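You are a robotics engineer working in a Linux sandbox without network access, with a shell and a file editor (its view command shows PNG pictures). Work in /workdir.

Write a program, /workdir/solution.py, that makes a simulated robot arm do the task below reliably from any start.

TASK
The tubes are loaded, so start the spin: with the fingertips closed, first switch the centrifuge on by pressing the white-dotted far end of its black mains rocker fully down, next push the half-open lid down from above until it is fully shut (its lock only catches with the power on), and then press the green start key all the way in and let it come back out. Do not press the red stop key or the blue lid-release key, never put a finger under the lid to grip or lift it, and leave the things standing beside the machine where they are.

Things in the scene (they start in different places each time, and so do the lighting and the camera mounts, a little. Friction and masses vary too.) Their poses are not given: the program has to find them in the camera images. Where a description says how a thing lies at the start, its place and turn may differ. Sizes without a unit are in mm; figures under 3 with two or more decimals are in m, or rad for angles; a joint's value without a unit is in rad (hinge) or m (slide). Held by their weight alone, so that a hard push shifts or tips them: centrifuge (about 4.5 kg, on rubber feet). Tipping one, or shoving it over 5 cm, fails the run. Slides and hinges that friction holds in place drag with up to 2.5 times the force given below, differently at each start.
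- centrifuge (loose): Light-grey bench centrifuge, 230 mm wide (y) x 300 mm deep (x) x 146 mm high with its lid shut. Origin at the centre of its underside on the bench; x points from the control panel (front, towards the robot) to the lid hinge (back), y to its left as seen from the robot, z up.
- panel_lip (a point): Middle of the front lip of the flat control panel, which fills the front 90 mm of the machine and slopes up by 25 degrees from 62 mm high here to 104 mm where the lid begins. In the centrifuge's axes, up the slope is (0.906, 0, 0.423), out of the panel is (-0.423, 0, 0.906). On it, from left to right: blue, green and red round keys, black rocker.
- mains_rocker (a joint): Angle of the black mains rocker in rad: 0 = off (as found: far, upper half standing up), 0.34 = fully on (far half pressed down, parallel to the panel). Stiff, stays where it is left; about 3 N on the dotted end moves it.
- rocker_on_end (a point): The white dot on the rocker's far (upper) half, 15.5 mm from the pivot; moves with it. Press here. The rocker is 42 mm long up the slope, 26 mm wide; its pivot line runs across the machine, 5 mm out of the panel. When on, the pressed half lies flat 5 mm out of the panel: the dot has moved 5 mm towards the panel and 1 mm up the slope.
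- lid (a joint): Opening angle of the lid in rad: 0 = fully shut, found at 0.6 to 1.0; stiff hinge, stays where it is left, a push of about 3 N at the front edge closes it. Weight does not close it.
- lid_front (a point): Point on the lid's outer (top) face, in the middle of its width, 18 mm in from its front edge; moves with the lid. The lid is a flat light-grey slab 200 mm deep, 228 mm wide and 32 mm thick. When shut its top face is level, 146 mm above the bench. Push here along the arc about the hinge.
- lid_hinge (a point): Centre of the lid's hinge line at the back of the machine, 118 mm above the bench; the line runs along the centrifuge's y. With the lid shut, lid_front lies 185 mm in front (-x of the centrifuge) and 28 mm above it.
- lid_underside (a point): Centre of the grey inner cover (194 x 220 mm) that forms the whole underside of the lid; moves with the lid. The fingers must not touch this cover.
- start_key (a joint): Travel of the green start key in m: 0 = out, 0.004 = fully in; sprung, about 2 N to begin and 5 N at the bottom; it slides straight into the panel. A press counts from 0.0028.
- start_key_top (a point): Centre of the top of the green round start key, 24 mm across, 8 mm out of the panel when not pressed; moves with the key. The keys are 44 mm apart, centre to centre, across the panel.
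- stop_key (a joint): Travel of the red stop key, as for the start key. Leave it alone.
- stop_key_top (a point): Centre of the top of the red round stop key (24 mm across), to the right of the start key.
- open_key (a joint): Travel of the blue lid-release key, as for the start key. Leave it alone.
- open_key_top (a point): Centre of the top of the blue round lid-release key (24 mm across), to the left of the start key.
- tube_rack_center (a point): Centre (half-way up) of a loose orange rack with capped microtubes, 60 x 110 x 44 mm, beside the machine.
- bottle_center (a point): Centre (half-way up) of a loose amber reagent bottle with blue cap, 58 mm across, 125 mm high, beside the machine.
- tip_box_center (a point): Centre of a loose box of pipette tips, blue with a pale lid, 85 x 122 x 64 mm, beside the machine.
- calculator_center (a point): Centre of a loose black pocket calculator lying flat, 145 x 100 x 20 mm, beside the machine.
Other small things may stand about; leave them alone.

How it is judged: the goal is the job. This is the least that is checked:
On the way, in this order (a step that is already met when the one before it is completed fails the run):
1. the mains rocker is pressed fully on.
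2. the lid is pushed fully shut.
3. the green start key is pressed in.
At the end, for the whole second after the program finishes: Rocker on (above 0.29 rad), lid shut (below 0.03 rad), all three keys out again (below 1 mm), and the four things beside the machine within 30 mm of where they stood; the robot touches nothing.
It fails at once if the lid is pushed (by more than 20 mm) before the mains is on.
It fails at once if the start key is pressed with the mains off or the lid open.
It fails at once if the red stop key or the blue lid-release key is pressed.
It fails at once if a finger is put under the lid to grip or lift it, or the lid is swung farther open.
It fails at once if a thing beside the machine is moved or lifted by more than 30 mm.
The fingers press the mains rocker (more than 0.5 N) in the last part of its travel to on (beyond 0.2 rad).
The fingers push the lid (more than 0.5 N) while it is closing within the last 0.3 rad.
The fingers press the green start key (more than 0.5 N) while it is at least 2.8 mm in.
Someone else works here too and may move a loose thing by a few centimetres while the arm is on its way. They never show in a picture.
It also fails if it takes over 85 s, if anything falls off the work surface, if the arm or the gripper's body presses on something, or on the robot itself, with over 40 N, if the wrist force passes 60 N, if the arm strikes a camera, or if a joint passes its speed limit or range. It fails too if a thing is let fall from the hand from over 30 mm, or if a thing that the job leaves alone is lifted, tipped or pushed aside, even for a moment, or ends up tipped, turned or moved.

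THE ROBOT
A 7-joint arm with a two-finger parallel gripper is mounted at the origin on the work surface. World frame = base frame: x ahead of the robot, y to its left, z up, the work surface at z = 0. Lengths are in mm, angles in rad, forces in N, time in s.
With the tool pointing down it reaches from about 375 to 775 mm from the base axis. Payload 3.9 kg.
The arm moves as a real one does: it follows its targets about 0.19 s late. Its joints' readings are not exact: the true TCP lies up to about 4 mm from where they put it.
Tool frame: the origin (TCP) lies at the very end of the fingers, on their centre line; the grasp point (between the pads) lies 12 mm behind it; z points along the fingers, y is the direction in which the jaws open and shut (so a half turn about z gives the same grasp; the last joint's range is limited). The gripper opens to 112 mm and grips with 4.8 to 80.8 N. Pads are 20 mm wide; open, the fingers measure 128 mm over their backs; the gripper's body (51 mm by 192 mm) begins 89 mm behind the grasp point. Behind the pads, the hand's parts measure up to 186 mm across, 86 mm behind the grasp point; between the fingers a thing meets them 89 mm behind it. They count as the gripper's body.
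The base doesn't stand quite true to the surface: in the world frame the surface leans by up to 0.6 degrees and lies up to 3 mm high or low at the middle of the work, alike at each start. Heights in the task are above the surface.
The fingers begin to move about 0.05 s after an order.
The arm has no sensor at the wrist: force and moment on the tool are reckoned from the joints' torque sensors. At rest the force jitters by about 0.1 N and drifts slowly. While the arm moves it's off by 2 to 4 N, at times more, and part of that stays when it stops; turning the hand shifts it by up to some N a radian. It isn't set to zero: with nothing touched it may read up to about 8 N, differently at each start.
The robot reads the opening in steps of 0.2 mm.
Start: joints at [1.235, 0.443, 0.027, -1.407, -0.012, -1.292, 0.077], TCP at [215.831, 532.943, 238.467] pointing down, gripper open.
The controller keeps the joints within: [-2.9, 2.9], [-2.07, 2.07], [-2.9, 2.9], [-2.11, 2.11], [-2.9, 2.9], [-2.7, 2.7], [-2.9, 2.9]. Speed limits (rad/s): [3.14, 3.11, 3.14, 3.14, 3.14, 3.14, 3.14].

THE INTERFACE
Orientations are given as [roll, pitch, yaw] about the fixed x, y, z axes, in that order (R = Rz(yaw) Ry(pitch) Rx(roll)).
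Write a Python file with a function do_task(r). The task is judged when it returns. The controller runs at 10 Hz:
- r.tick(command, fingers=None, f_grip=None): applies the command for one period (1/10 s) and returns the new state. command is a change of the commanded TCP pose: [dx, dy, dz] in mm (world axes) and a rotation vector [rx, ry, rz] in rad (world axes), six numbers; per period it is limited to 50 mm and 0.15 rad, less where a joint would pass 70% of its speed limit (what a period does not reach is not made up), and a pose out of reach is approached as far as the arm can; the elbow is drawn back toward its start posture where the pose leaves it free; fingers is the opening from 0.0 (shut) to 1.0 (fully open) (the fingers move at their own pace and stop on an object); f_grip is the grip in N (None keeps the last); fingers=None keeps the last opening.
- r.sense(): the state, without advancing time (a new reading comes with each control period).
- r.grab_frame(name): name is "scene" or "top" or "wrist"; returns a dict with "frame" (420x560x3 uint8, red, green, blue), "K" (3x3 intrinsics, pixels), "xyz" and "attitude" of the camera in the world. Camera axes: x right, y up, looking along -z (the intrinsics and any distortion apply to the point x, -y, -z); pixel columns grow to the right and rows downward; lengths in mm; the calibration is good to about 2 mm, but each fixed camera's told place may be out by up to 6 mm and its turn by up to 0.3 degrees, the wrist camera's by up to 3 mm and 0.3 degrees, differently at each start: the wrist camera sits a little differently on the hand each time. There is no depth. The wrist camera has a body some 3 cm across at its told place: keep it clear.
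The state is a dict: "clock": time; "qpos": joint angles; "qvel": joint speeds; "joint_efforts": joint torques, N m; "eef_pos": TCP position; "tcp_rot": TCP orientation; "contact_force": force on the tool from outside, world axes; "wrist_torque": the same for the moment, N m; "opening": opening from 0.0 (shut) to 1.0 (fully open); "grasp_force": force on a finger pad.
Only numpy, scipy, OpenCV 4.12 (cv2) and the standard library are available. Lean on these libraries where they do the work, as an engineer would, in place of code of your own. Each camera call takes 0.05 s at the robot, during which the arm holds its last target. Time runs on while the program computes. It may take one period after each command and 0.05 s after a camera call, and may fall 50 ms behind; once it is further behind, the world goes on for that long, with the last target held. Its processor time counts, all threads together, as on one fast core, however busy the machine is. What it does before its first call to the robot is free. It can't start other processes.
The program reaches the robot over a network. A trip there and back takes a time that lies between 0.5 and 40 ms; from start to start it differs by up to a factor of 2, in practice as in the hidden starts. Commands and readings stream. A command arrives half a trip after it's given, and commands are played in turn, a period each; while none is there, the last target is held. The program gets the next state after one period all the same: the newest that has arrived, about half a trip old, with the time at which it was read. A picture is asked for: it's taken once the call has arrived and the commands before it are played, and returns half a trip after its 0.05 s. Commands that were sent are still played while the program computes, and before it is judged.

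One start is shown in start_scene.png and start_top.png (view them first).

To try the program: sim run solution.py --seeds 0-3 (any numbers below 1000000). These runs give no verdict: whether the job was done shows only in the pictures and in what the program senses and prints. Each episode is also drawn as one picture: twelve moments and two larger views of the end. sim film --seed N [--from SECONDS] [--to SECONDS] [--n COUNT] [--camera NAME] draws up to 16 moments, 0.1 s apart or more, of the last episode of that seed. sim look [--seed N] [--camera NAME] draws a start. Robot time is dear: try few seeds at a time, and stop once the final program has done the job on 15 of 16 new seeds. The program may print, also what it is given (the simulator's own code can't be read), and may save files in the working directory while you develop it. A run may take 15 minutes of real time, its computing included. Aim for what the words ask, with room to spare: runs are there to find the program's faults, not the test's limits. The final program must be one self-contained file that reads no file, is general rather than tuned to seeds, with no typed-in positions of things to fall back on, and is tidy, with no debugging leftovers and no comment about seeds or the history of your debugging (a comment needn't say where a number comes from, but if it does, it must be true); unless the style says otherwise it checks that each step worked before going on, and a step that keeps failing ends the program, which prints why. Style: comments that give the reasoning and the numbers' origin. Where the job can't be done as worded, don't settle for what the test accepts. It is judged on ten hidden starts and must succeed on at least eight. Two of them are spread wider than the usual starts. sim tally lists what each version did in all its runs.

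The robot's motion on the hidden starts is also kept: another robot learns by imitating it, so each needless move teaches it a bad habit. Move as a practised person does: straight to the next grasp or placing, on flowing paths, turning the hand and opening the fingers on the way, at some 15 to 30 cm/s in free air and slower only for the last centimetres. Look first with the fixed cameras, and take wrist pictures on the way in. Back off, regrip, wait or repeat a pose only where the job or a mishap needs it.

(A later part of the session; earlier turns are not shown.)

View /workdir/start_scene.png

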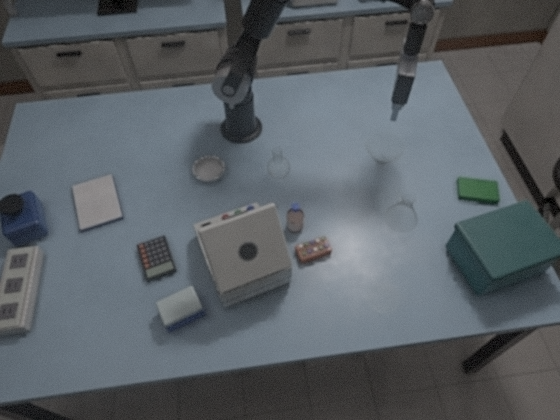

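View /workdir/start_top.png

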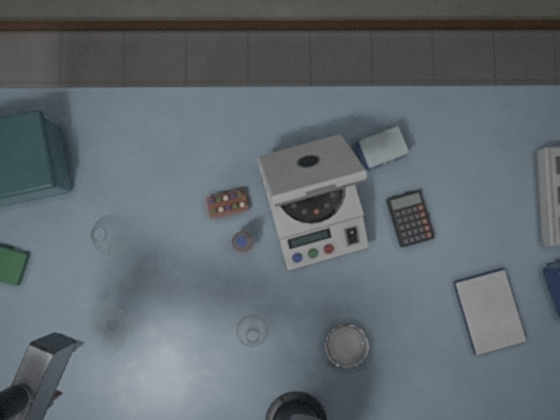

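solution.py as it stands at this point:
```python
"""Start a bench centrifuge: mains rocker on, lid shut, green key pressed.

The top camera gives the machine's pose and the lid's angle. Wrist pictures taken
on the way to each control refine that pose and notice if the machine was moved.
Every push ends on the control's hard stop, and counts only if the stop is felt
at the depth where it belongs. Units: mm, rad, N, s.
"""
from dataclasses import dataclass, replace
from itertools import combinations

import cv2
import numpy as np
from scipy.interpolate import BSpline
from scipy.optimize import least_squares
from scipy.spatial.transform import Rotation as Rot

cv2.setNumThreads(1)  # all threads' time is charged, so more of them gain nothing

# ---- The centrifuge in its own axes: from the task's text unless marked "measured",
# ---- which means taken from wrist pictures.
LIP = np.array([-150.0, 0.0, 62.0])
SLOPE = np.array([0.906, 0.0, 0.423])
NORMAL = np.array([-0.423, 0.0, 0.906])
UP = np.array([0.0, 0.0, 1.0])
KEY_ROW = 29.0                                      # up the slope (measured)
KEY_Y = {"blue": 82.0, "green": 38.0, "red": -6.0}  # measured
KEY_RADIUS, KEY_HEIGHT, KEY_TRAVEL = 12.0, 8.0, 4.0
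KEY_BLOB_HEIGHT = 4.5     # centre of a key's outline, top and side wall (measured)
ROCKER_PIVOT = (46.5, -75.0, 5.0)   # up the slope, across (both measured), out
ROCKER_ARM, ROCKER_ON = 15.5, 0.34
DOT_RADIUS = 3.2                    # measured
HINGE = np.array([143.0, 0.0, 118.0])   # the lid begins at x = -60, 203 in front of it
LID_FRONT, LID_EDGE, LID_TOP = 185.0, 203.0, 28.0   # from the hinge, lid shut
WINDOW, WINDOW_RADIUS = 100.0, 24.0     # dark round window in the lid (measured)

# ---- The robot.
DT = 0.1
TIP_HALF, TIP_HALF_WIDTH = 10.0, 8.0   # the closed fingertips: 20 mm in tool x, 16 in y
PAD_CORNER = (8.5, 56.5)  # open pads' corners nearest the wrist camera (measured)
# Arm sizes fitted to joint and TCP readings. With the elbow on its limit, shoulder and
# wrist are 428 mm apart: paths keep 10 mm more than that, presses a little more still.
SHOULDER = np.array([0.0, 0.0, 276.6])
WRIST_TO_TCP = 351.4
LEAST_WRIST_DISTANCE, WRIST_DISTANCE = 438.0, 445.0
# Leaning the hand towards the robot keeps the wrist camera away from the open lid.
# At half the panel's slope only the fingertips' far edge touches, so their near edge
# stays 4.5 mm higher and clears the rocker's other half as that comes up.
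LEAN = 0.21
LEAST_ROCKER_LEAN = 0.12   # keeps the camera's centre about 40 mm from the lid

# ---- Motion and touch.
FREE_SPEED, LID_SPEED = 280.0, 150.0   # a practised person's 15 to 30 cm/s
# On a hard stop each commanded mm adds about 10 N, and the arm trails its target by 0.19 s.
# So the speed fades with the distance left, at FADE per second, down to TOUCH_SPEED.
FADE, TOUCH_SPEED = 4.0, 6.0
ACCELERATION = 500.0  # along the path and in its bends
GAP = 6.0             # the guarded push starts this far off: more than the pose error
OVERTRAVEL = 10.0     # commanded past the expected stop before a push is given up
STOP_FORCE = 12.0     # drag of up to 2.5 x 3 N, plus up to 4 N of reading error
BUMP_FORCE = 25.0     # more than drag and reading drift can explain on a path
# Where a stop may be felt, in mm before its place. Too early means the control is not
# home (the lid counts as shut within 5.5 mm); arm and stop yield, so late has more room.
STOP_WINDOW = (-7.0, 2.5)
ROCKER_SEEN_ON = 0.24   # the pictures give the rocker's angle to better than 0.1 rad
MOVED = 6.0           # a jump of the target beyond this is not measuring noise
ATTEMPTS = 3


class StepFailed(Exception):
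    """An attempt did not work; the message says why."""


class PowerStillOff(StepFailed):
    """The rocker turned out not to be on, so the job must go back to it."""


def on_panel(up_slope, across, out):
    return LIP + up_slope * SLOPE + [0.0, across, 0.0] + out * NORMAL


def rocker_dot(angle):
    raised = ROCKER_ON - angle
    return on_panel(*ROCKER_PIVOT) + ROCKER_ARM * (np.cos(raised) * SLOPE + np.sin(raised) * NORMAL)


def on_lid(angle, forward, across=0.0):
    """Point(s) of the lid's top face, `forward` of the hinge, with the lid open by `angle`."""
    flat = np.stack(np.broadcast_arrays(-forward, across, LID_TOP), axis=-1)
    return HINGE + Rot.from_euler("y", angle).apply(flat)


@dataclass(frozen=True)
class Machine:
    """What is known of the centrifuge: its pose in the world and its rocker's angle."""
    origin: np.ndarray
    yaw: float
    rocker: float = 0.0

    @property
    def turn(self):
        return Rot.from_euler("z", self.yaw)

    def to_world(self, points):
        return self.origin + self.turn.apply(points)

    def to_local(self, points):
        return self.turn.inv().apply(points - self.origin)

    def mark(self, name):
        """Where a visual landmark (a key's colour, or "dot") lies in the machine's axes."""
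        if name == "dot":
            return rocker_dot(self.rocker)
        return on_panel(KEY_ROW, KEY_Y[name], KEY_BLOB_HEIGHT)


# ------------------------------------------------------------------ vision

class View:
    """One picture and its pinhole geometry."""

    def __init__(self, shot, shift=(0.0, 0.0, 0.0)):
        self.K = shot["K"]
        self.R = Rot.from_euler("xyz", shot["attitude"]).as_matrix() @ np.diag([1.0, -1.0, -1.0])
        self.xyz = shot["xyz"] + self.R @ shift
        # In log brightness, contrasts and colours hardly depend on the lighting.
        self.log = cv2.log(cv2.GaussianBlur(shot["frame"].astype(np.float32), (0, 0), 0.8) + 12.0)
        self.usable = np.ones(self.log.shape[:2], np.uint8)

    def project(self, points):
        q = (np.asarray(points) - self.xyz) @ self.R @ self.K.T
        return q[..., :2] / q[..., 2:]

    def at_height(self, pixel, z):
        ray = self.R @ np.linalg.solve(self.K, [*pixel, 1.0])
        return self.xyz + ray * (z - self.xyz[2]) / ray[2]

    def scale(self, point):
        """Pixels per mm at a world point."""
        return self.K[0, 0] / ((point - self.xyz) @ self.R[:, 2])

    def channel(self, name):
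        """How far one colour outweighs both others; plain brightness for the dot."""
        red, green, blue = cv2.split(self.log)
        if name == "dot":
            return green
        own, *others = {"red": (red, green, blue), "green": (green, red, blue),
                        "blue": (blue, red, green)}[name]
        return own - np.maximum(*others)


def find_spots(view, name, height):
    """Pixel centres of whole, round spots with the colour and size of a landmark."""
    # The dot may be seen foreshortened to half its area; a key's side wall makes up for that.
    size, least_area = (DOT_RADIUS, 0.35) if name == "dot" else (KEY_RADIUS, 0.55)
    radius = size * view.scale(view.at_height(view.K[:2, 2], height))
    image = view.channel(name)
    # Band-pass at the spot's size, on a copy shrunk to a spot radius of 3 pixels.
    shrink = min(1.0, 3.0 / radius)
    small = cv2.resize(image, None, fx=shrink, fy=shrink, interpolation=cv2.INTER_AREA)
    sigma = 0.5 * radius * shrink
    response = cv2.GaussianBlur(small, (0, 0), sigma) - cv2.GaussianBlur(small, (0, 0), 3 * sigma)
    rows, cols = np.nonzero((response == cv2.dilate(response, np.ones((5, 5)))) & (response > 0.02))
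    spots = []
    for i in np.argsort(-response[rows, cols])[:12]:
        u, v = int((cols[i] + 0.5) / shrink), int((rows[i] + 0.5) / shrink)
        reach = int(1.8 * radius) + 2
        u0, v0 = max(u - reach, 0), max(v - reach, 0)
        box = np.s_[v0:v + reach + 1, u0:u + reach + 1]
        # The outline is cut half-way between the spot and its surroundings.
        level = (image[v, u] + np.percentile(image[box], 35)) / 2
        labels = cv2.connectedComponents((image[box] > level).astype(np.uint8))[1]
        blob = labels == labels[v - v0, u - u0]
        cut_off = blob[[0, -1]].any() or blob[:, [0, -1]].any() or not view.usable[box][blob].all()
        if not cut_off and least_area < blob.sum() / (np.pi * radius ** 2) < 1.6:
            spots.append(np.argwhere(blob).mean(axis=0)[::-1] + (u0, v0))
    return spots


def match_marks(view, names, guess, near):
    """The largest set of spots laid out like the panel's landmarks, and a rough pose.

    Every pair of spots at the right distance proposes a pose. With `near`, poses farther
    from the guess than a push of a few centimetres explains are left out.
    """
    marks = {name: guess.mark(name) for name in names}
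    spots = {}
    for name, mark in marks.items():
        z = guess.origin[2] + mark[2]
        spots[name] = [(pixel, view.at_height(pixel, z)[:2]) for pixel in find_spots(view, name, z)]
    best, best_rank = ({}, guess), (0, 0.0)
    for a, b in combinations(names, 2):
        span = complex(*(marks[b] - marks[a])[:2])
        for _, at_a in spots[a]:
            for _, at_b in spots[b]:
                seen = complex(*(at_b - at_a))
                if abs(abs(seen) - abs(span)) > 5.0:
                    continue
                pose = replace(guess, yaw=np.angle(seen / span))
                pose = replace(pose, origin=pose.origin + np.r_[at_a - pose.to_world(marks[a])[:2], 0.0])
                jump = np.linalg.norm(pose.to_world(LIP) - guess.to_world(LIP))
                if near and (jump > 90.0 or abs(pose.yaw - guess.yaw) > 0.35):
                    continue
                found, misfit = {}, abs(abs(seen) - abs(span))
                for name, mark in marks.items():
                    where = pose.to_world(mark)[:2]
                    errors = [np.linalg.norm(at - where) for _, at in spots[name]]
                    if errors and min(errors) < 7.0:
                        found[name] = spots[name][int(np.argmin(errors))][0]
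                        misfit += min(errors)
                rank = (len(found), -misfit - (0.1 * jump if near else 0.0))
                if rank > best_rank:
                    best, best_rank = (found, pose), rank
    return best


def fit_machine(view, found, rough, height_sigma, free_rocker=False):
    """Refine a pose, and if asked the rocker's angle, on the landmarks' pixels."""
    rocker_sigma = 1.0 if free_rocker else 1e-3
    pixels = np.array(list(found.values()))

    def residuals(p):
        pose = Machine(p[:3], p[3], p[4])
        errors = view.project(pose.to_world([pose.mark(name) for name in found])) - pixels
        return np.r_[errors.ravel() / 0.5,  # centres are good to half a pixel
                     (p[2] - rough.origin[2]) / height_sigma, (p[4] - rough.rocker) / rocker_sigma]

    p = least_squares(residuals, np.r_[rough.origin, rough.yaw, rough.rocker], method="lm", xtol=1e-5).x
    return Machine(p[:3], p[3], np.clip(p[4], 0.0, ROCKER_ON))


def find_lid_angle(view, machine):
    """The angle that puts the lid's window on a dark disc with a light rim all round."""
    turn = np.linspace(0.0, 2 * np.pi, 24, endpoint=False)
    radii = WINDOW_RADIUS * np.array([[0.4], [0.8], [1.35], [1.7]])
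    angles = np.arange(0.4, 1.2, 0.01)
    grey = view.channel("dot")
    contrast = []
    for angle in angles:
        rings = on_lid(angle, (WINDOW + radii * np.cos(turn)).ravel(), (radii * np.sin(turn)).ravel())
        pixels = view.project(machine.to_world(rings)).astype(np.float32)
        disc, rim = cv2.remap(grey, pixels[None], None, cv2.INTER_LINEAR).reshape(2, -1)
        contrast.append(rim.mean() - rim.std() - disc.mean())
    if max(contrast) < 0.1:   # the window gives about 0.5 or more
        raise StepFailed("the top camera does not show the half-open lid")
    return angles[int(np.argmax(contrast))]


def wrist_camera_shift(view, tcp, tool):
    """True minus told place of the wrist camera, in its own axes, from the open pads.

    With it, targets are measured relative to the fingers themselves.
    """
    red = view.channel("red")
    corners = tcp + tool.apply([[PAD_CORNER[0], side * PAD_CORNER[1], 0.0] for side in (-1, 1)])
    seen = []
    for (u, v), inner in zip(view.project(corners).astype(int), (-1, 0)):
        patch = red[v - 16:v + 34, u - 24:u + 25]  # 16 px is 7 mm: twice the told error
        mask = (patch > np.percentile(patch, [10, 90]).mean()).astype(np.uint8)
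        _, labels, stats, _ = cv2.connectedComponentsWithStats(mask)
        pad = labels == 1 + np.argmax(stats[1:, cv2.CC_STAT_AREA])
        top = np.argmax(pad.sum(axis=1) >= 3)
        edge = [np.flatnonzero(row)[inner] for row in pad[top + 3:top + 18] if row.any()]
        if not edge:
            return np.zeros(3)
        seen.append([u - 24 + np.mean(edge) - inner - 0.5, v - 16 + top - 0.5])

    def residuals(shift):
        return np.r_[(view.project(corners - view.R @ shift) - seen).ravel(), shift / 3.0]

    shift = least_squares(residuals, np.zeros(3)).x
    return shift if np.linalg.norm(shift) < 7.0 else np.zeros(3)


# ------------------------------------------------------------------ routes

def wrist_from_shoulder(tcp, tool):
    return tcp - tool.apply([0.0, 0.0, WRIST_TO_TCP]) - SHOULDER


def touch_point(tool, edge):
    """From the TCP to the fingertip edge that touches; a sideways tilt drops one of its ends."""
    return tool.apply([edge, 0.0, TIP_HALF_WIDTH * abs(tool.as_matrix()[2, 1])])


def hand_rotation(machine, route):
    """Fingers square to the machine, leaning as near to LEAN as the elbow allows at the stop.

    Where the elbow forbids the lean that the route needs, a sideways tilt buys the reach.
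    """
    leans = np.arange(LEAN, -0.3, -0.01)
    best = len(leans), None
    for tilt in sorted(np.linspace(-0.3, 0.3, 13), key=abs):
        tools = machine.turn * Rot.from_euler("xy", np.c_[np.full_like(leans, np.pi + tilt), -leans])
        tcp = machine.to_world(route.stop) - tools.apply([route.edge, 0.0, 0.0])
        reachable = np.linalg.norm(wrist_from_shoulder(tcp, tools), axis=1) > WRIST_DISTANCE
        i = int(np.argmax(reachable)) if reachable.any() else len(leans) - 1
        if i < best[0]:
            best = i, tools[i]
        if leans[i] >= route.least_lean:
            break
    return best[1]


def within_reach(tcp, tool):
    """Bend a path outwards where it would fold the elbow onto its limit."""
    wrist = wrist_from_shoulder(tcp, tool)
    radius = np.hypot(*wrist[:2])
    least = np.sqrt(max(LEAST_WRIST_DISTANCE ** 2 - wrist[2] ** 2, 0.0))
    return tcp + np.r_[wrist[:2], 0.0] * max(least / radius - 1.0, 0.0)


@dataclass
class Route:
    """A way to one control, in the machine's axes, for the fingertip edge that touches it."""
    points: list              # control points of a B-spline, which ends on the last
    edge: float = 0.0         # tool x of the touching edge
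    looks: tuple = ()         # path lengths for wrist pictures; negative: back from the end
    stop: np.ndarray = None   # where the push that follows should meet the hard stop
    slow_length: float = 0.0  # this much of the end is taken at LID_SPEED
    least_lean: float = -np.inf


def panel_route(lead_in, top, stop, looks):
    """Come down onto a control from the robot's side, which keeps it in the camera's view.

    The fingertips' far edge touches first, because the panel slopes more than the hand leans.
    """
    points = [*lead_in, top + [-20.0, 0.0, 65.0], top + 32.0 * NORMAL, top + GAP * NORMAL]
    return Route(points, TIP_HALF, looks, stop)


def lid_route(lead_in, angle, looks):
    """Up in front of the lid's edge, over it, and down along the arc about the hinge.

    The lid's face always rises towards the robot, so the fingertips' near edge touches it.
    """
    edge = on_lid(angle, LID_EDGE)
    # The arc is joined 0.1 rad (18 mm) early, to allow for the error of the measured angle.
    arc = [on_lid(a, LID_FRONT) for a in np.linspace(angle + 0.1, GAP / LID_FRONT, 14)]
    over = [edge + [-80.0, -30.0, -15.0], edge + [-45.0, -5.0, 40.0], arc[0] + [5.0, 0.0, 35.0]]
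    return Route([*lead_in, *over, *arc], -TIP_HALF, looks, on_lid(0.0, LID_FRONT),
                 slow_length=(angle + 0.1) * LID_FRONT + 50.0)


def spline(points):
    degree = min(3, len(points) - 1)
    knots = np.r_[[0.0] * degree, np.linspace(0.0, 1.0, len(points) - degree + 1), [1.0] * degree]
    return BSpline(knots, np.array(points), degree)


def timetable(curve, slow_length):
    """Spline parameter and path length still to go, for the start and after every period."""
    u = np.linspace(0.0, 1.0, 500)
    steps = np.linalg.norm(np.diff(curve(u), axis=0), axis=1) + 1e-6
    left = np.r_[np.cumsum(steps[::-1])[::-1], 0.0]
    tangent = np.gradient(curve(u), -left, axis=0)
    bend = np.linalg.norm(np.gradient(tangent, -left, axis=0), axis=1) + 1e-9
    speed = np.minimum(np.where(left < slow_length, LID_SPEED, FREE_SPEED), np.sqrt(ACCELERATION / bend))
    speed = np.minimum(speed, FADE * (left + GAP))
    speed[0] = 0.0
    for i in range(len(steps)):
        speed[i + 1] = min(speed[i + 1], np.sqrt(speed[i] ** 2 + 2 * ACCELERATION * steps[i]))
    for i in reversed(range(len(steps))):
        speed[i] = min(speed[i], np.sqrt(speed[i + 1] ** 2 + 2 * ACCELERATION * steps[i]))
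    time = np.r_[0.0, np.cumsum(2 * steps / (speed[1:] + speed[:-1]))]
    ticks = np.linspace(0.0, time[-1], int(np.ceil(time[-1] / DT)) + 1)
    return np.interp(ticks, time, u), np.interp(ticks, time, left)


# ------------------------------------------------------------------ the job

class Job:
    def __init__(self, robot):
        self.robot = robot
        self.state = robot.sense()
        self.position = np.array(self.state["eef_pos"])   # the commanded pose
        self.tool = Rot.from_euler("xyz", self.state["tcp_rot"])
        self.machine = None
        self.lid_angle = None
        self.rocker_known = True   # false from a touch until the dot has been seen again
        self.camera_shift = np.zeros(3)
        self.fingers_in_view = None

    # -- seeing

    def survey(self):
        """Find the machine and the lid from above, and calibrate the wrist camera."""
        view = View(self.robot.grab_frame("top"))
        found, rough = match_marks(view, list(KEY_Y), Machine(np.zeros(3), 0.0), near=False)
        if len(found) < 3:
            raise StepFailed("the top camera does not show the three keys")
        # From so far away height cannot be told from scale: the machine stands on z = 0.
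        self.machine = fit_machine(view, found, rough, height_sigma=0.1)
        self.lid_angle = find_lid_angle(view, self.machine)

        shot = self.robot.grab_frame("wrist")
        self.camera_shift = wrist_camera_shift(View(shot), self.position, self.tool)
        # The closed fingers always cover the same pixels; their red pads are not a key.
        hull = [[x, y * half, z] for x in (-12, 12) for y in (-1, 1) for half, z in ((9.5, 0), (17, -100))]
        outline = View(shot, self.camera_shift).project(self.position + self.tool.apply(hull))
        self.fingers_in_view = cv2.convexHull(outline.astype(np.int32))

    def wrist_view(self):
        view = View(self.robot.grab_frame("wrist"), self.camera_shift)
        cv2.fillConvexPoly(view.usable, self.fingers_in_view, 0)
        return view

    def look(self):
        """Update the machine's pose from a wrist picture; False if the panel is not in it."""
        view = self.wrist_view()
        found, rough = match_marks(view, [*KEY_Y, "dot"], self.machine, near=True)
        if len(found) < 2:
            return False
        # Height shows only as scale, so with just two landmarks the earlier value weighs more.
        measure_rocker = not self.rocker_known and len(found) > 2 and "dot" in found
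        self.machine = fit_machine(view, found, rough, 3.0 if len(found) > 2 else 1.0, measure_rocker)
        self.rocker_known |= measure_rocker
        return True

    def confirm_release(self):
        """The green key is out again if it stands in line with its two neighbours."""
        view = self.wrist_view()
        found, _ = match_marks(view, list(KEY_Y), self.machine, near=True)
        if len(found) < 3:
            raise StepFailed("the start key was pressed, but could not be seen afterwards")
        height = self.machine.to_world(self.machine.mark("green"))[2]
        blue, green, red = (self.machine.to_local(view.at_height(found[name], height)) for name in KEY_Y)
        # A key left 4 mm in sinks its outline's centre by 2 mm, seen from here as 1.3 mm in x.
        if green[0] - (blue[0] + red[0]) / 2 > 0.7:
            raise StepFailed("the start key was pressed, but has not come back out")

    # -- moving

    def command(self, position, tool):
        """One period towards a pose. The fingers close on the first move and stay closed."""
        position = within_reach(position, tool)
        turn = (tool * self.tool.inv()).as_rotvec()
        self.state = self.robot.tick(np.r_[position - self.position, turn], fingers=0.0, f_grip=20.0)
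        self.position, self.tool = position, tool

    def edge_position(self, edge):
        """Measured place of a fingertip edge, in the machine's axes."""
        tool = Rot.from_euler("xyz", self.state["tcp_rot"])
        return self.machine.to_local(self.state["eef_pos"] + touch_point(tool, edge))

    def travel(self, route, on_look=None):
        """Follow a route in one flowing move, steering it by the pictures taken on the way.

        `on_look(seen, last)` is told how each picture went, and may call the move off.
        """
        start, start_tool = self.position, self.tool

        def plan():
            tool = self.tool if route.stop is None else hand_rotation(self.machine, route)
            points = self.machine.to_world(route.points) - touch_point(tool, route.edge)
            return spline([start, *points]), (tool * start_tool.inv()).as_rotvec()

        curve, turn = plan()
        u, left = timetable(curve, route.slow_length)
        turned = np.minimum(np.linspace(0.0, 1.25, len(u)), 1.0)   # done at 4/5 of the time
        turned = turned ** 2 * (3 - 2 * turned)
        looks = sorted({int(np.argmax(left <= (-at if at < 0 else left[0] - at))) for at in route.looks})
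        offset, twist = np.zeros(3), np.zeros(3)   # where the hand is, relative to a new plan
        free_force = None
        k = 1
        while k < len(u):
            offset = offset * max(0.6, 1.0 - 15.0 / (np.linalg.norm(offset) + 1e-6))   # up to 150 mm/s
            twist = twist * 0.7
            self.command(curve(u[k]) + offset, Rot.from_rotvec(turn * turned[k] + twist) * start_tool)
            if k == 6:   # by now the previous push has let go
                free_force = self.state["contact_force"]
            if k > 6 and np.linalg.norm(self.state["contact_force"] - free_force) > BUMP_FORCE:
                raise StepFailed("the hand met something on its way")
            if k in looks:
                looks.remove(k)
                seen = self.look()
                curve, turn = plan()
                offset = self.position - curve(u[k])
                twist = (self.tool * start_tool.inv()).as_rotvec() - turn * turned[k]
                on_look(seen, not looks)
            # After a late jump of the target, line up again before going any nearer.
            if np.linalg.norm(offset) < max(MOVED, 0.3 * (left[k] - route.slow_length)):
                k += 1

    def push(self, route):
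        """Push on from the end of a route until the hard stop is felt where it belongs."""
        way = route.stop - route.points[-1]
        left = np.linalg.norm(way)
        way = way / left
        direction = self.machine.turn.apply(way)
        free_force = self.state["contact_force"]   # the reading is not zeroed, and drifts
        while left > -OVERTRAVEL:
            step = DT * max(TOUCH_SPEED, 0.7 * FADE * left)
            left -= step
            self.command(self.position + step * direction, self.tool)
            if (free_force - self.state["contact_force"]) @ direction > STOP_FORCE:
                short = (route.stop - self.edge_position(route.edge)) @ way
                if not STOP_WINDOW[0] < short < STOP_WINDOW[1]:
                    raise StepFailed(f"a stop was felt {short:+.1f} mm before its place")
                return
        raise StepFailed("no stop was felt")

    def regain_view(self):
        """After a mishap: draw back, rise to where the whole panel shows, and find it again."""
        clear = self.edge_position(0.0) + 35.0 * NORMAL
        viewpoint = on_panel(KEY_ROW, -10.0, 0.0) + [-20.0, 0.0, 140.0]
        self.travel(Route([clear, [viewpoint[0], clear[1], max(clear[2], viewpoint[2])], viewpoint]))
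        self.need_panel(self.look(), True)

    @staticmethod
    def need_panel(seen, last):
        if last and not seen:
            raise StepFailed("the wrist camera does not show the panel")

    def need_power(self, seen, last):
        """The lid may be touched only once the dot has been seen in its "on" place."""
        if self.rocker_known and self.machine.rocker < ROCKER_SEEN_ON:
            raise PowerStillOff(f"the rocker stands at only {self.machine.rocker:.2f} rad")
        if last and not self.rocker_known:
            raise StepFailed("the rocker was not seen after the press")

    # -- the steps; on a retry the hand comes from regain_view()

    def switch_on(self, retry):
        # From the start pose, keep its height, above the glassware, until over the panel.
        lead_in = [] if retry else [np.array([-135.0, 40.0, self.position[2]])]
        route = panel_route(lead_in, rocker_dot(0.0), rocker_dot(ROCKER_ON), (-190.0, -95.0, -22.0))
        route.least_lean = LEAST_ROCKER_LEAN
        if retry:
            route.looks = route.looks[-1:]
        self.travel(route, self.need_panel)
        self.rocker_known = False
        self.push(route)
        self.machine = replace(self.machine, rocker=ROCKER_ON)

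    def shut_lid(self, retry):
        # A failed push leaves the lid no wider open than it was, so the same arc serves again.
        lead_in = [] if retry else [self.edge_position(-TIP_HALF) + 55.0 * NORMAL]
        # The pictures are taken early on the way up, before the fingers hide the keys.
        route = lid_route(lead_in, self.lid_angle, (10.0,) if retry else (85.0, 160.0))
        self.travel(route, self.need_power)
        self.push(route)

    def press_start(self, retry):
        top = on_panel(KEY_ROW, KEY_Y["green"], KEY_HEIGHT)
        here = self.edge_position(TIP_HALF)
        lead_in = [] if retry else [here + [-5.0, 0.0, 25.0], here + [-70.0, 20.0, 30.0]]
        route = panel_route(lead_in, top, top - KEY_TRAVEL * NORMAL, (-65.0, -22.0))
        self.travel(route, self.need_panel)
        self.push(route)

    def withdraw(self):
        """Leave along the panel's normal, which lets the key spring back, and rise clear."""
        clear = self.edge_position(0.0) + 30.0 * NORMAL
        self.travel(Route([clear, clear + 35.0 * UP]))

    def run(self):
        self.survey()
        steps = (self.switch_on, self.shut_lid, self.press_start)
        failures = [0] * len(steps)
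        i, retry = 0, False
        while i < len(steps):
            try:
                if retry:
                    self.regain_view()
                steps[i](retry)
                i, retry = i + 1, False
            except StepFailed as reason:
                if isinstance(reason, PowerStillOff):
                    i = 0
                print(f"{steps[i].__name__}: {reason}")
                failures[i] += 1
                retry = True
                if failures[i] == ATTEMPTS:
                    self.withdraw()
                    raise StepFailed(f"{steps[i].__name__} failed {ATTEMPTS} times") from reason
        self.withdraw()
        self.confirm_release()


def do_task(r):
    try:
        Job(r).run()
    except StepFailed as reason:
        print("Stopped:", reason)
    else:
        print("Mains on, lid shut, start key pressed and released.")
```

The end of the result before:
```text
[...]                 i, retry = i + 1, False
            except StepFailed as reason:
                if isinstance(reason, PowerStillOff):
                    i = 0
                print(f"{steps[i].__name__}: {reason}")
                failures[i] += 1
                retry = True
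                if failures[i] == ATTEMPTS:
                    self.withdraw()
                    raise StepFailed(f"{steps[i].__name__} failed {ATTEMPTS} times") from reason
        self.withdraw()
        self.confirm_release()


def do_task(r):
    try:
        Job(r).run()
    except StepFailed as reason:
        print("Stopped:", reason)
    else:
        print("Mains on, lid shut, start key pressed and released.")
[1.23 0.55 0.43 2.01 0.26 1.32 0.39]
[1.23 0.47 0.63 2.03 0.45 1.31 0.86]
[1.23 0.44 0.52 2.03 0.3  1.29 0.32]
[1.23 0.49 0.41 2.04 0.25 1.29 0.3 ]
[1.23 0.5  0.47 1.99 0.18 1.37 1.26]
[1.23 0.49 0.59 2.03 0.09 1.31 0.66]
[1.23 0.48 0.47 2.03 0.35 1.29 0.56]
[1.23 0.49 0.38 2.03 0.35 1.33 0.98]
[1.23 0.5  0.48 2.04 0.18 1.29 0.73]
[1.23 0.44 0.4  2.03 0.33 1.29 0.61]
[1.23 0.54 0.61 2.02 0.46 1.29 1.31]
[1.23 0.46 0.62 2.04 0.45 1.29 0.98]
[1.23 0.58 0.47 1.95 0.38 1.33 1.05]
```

```bash
cd /workdir; python3 - <<'E'
s=open('solution.py').read()
c="        # Height shows only as scale, so with just two landmarks the earlier value weighs more.\n"
m='''        measure_rocker = not self.rocker_known and len(found) > 2 and "dot" in found\n'''
assert c+m in s
s=s.replace(c+m,m+c)
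s=s.replace('''    least_lean: float = -np.inf
''','''    least_lean: float = -np.inf   # the hand must lean at least this much at the stop
''')
open('solution.py','w').write(s)
E
sim run solution.py --seeds 5000-5015
```

```text
seed 5000: ran (15.81 s)
  peaks (forces smoothed over 0.04 s; joint_speed as a share of its limit): {'wrist_N': 32.55, 'joint_speed': 0.2}
  printed:
    Mains on, lid shut, start key pressed and released.
seed 5001: ran (15.73 s)
  peaks (forces smoothed over 0.04 s; joint_speed as a share of its limit): {'wrist_N': 29.44, 'joint_speed': 0.23}
  printed:
    Mains on, lid shut, start key pressed and released.
seed 5002: ran (15.07 s)
  peaks (forces smoothed over 0.04 s; joint_speed as a share of its limit): {'wrist_N': 32.29, 'joint_speed': 0.21}
  printed:
    Mains on, lid shut, start key pressed and released.
seed 5003: ran (16.32 s)
  peaks (forces smoothed over 0.04 s; joint_speed as a share of its limit): {'wrist_N': 35.34, 'joint_speed': 0.26}
  printed:
    Mains on, lid shut, start key pressed and released.
seed 5004: ran (15.73 s)
  peaks (forces smoothed over 0.04 s; joint_speed as a share of its limit): {'wrist_N': 28.99, 'joint_speed': 0.19}
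  printed:
    Mains on, lid shut, start key pressed and released.
seed 5005: ran (15.97 s)
  peaks (forces smoothed over 0.04 s; joint_speed as a share of its limit): {'wrist_N': 27.42, 'joint_speed': 0.27}
  printed:
    Mains on, lid shut, start key pressed and released.
seed 5006: ran (15.82 s)
  peaks (forces smoothed over 0.04 s; joint_speed as a share of its limit): {'wrist_N': 35.19, 'joint_speed': 0.24}
  printed:
    Mains on, lid shut, start key pressed and released.
seed 5007: ran (15.47 s)
  peaks (forces smoothed over 0.04 s; joint_speed as a share of its limit): {'wrist_N': 26.83, 'joint_speed': 0.26}
  printed:
    Mains on, lid shut, start key pressed and released.
seed 5008: ran (15.63 s)
  peaks (forces smoothed over 0.04 s; joint_speed as a share of its limit): {'wrist_N': 29.05, 'joint_speed': 0.21}
  printed:
    Mains on, lid shut, start key pressed and released.
seed 5009: ran (15.73 s)
  peaks (forces smoothed over 0.04 s; joint_speed as a share of its limit): {'wrist_N': 30.06, 'joint_speed': 0.21}
  printed:
    Mains on, lid shut, start key pressed and released.
seed 5010: ran (16.63 s)
  peaks (forces smoothed over 0.04 s; joint_speed as a share of its limit): {'wrist_N': 35.21, 'joint_speed': 0.25}
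  printed:
    Mains on, lid shut, start key pressed and released.
seed 5011: ran (16.24 s)
  peaks (forces smoothed over 0.04 s; joint_speed as a share of its limit): {'wrist_N': 30.94, 'joint_speed': 0.26}
  printed:
    Mains on, lid shut, start key pressed and released.
seed 5012: ran (15.27 s)
  peaks (forces smoothed over 0.04 s; joint_speed as a share of its limit): {'wrist_N': 31.81, 'joint_speed': 0.21}
  printed:
    Mains on, lid shut, start key pressed and released.
seed 5013: ran (15.43 s)
  peaks (forces smoothed over 0.04 s; joint_speed as a share of its limit): {'wrist_N': 29.36, 'joint_speed': 0.22}
  printed:
    Mains on, lid shut, start key pressed and released.
seed 5014: ran (16.24 s)
  peaks (forces smoothed over 0.04 s; joint_speed as a share of its limit): {'wrist_N': 27.85, 'joint_speed': 0.23}
  printed:
    Mains on, lid shut, start key pressed and released.
seed 5015: ran (15.78 s)
  peaks (forces smoothed over 0.04 s; joint_speed as a share of its limit): {'wrist_N': 31.09, 'joint_speed': 0.21}
  printed:
    Mains on, lid shut, start key pressed and released.
seed 5000 drawn, picture: /workdir/pics/film_41_5000.png
seed 5001 drawn, picture: /workdir/pics/film_41_5001.png
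seed 5002 drawn, picture: /workdir/pics/film_41_5002.png
seed 5003 drawn, picture: /workdir/pics/film_41_5003.png
seed 5004 drawn, picture: /workdir/pics/film_41_5004.png
seed 5005 drawn, picture: /workdir/pics/film_41_5005.png
seed 5006 drawn, picture: /workdir/pics/film_41_5006.png
seed 5007 drawn, picture: /workdir/pics/film_41_5007.png
seed 5008 drawn, picture: /workdir/pics/film_41_5008.png
seed 5009 drawn, picture: /workdir/pics/film_41_5009.png
seed 5010 drawn, picture: /workdir/pics/film_41_5010.png
seed 5011 drawn, picture: /workdir/pics/film_41_5011.png
seed 5012 drawn, picture: /workdir/pics/film_41_5012.png
seed 5013 drawn, picture: /workdir/pics/film_41_5013.png
seed 5014 drawn, picture: /workdir/pics/film_41_5014.png
seed 5015 drawn, picture: /workdir/pics/film_41_5015.png
16 run
```

```bash
cd /workdir; python3 - <<'E'
import cv2,numpy as np
F=[cv2.imread(f'pics/film_41_{s}.png') for s in range(5000,5016)]
g=lambda t:np.vstack([np.hstack(t[i:i+4]) for i in range(0,16,4)])
cv2.imwrite('pics/a.png',g([cv2.resize(f[675:,:600],(480,360),interpolation=cv2.INTER_AREA) for f in F]))
t=[]
for f in F:
    a,b=f[60:210,60:240],f[510:660,960:1140]
    t.append(cv2.resize(np.hstack([a,b,cv2.convertScaleAbs(cv2.absdiff(a,b),alpha=3)]),None,fx=1.2,fy=1.2))
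cv2.imwrite('pics/b.png',np.vstack([np.hstack(t[i:i+2]) for i in range(0,16,2)]))
E
sim tally | tail -20
```

View /workdir/pics/a.png

View /workdir/pics/b.png

```text
version 1, grab.py: 8 runs, on seeds 0-7; peak wrist force 0 N, highest fall 0 mm, largest shift of a thing to be left alone 0 mm
version 2, ex1.py: 1 runs, on seeds 0; peak wrist force 1 N, highest fall 0 mm, largest shift of a thing to be left alone 0 mm
version 3, dbg.py: 1 runs, on seeds 0; peak wrist force 29 N, highest fall 0 mm, largest shift of a thing to be left alone 0 mm
version 4, dbg.py: 8 runs, on seeds 0-7; peak wrist force 32 N, highest fall 0 mm, largest shift of a thing to be left alone 0 mm
version 5, dbg.py: 5 runs, on seeds 130,135,137-139; peak wrist force 32 N, highest fall 0 mm, largest shift of a thing to be left alone 0 mm
version 6, inj0.py: 1 runs, on seeds 2; peak wrist force 27 N, highest fall 0 mm, largest shift of a thing to be left alone 0 mm
version 7, inj1.py: 1 runs, on seeds 3; peak wrist force 26 N, highest fall 0 mm, largest shift of a thing to be left alone 0 mm
version 8, solution.py as it stands: 16 runs, on seeds 5000-5015; peak wrist force 35 N, highest fall 0 mm, largest shift of a thing to be left alone 0 mm
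```

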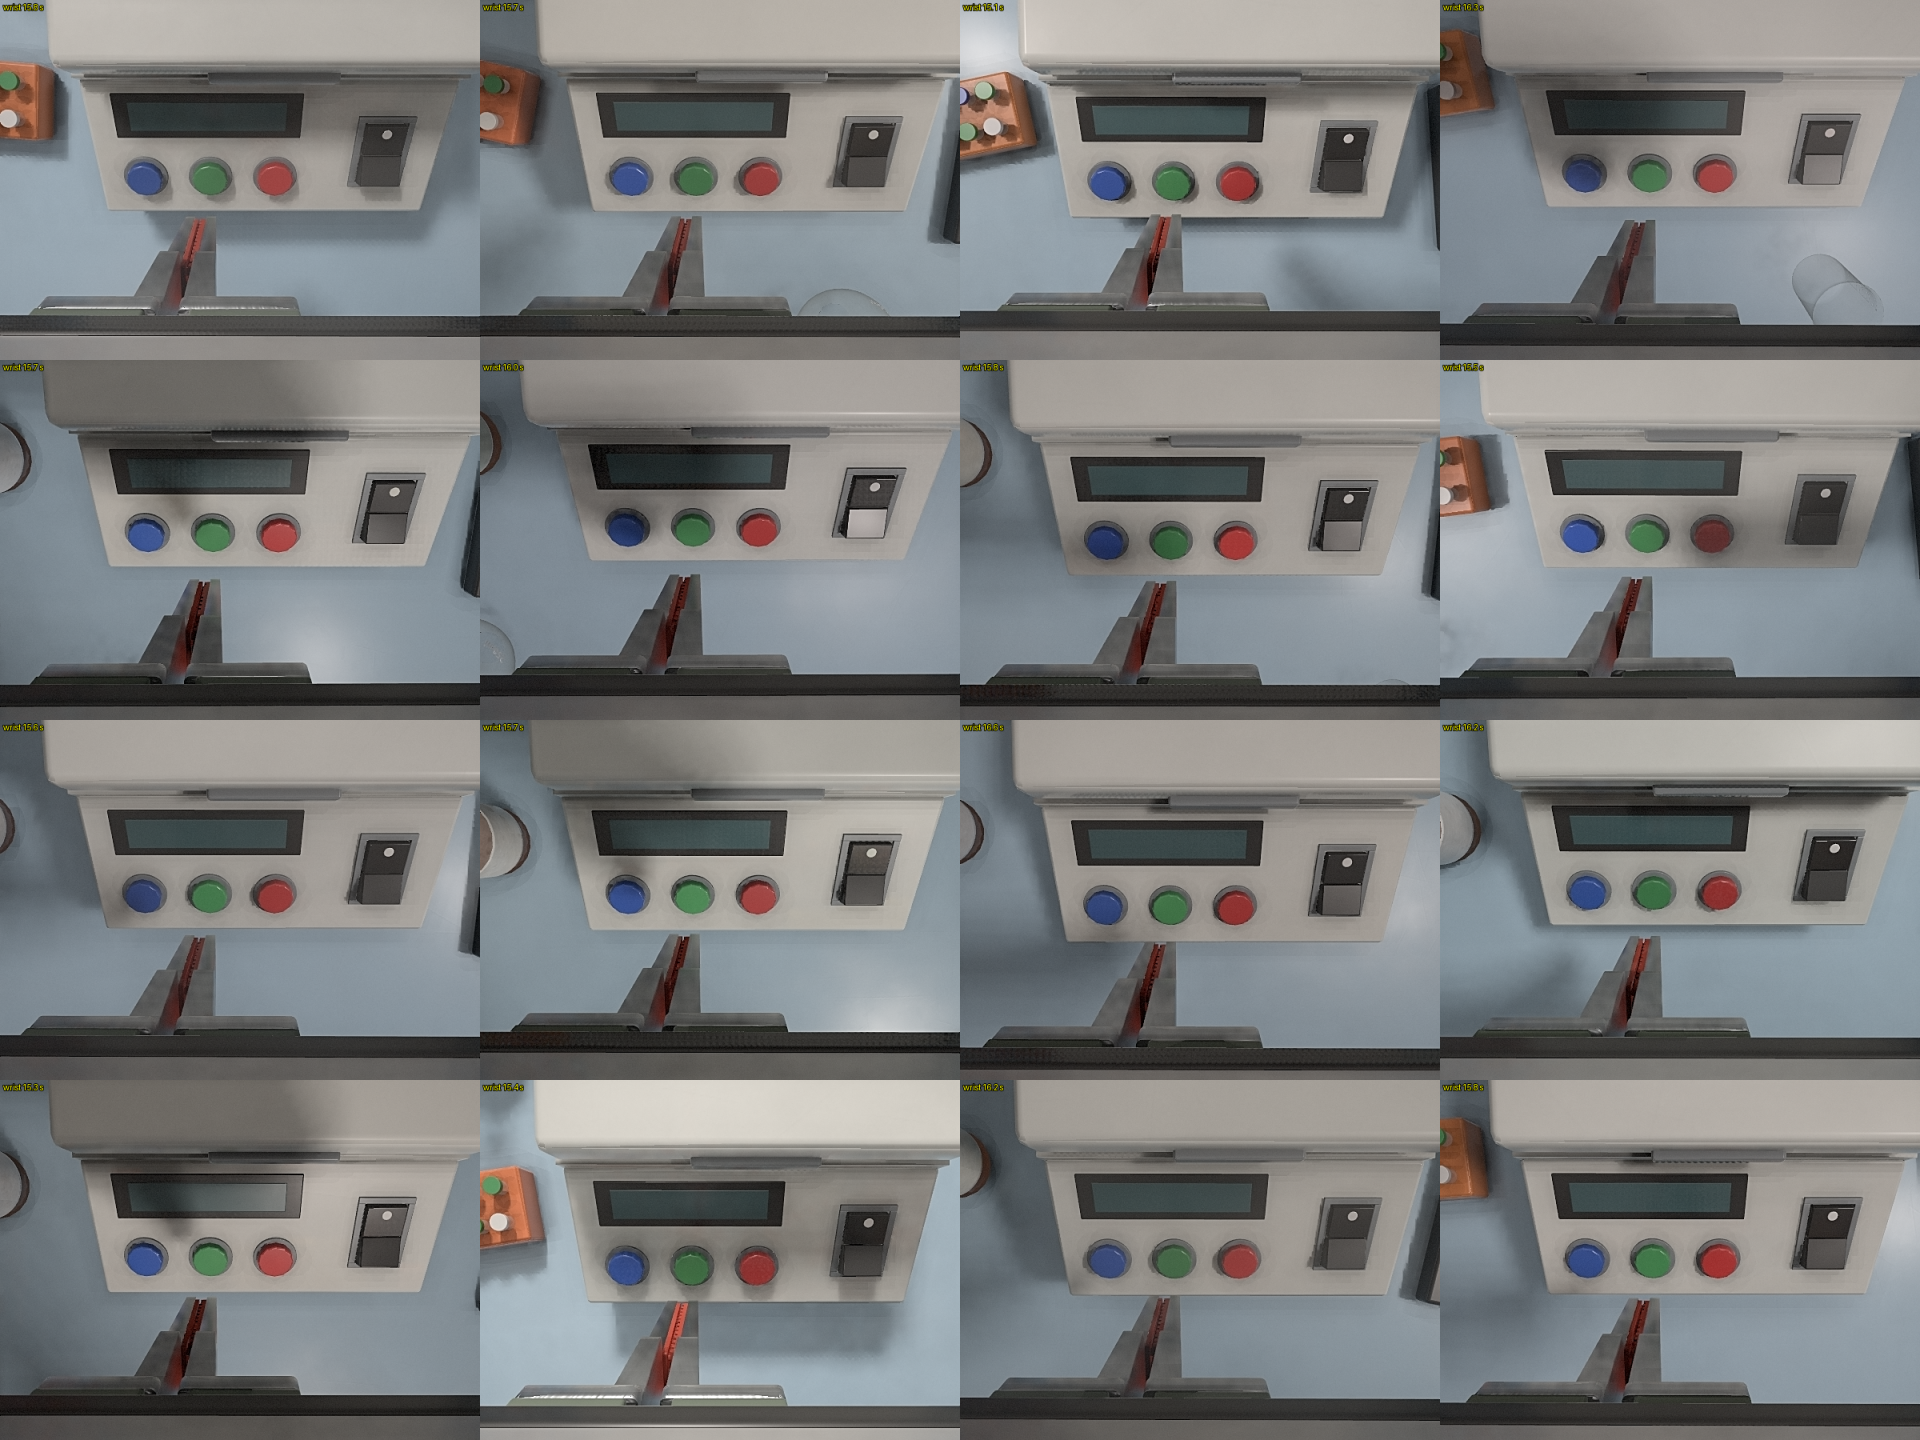

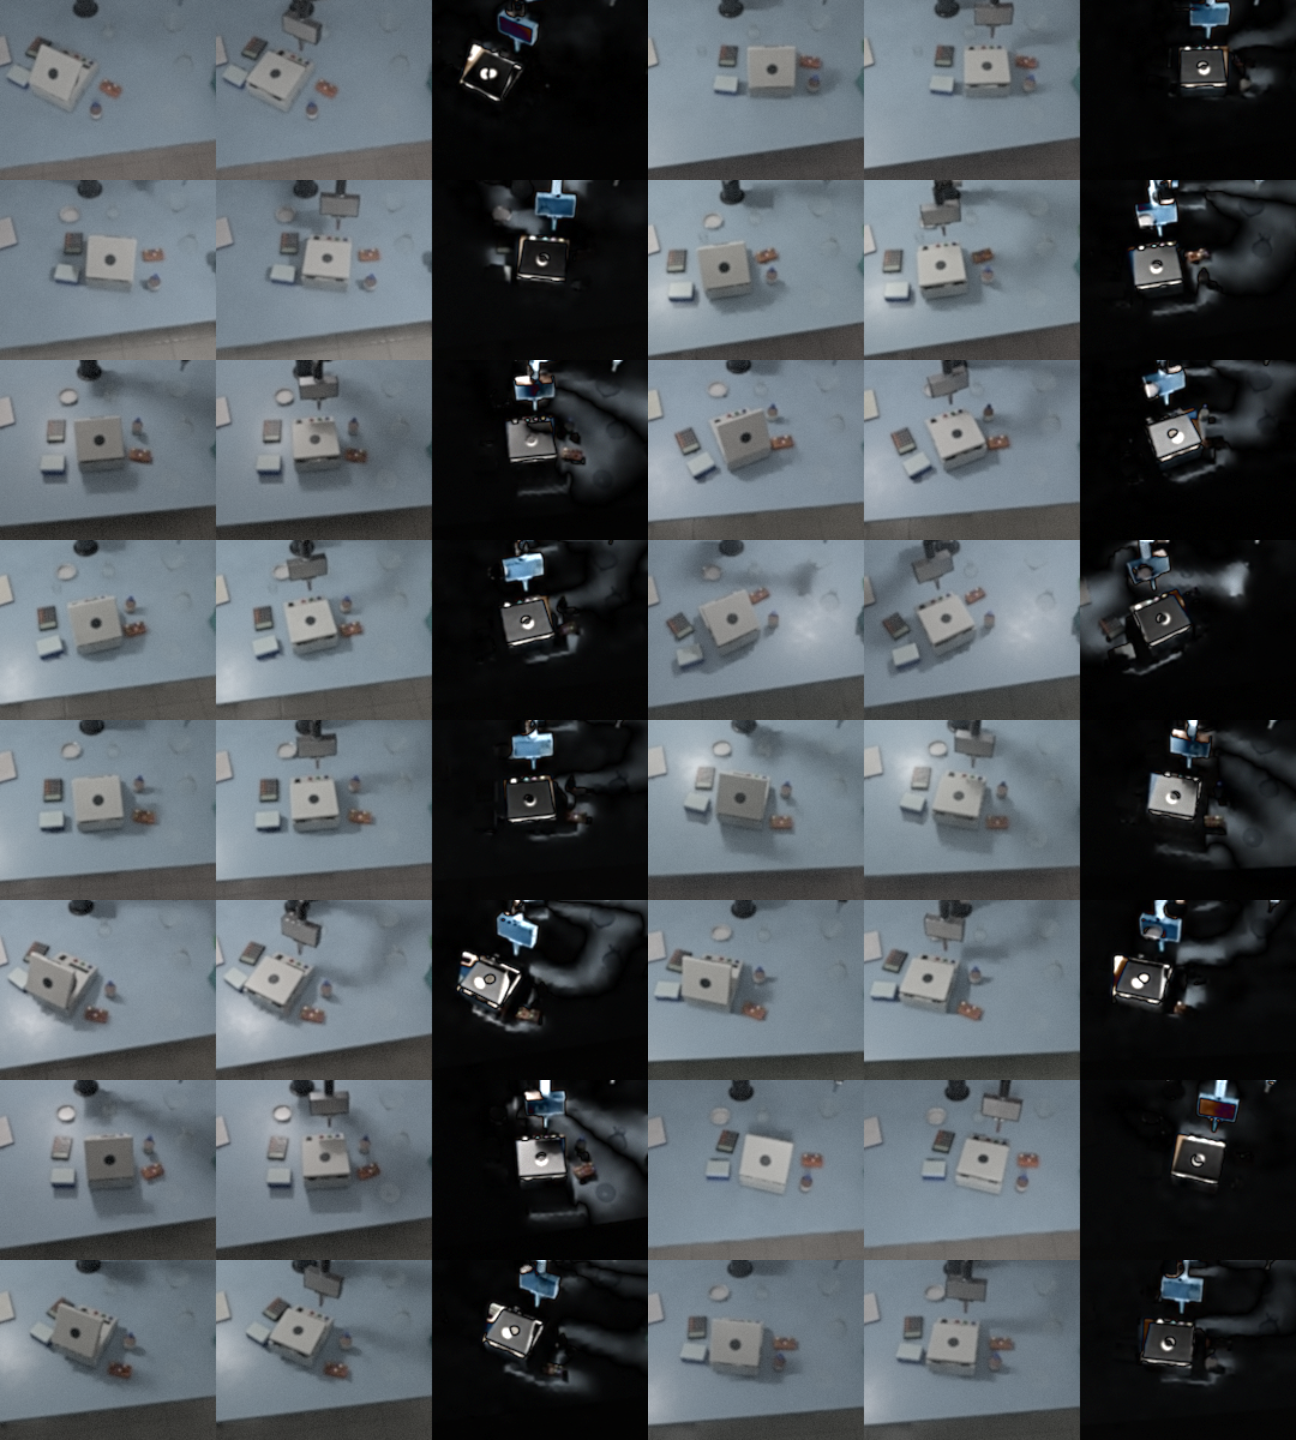

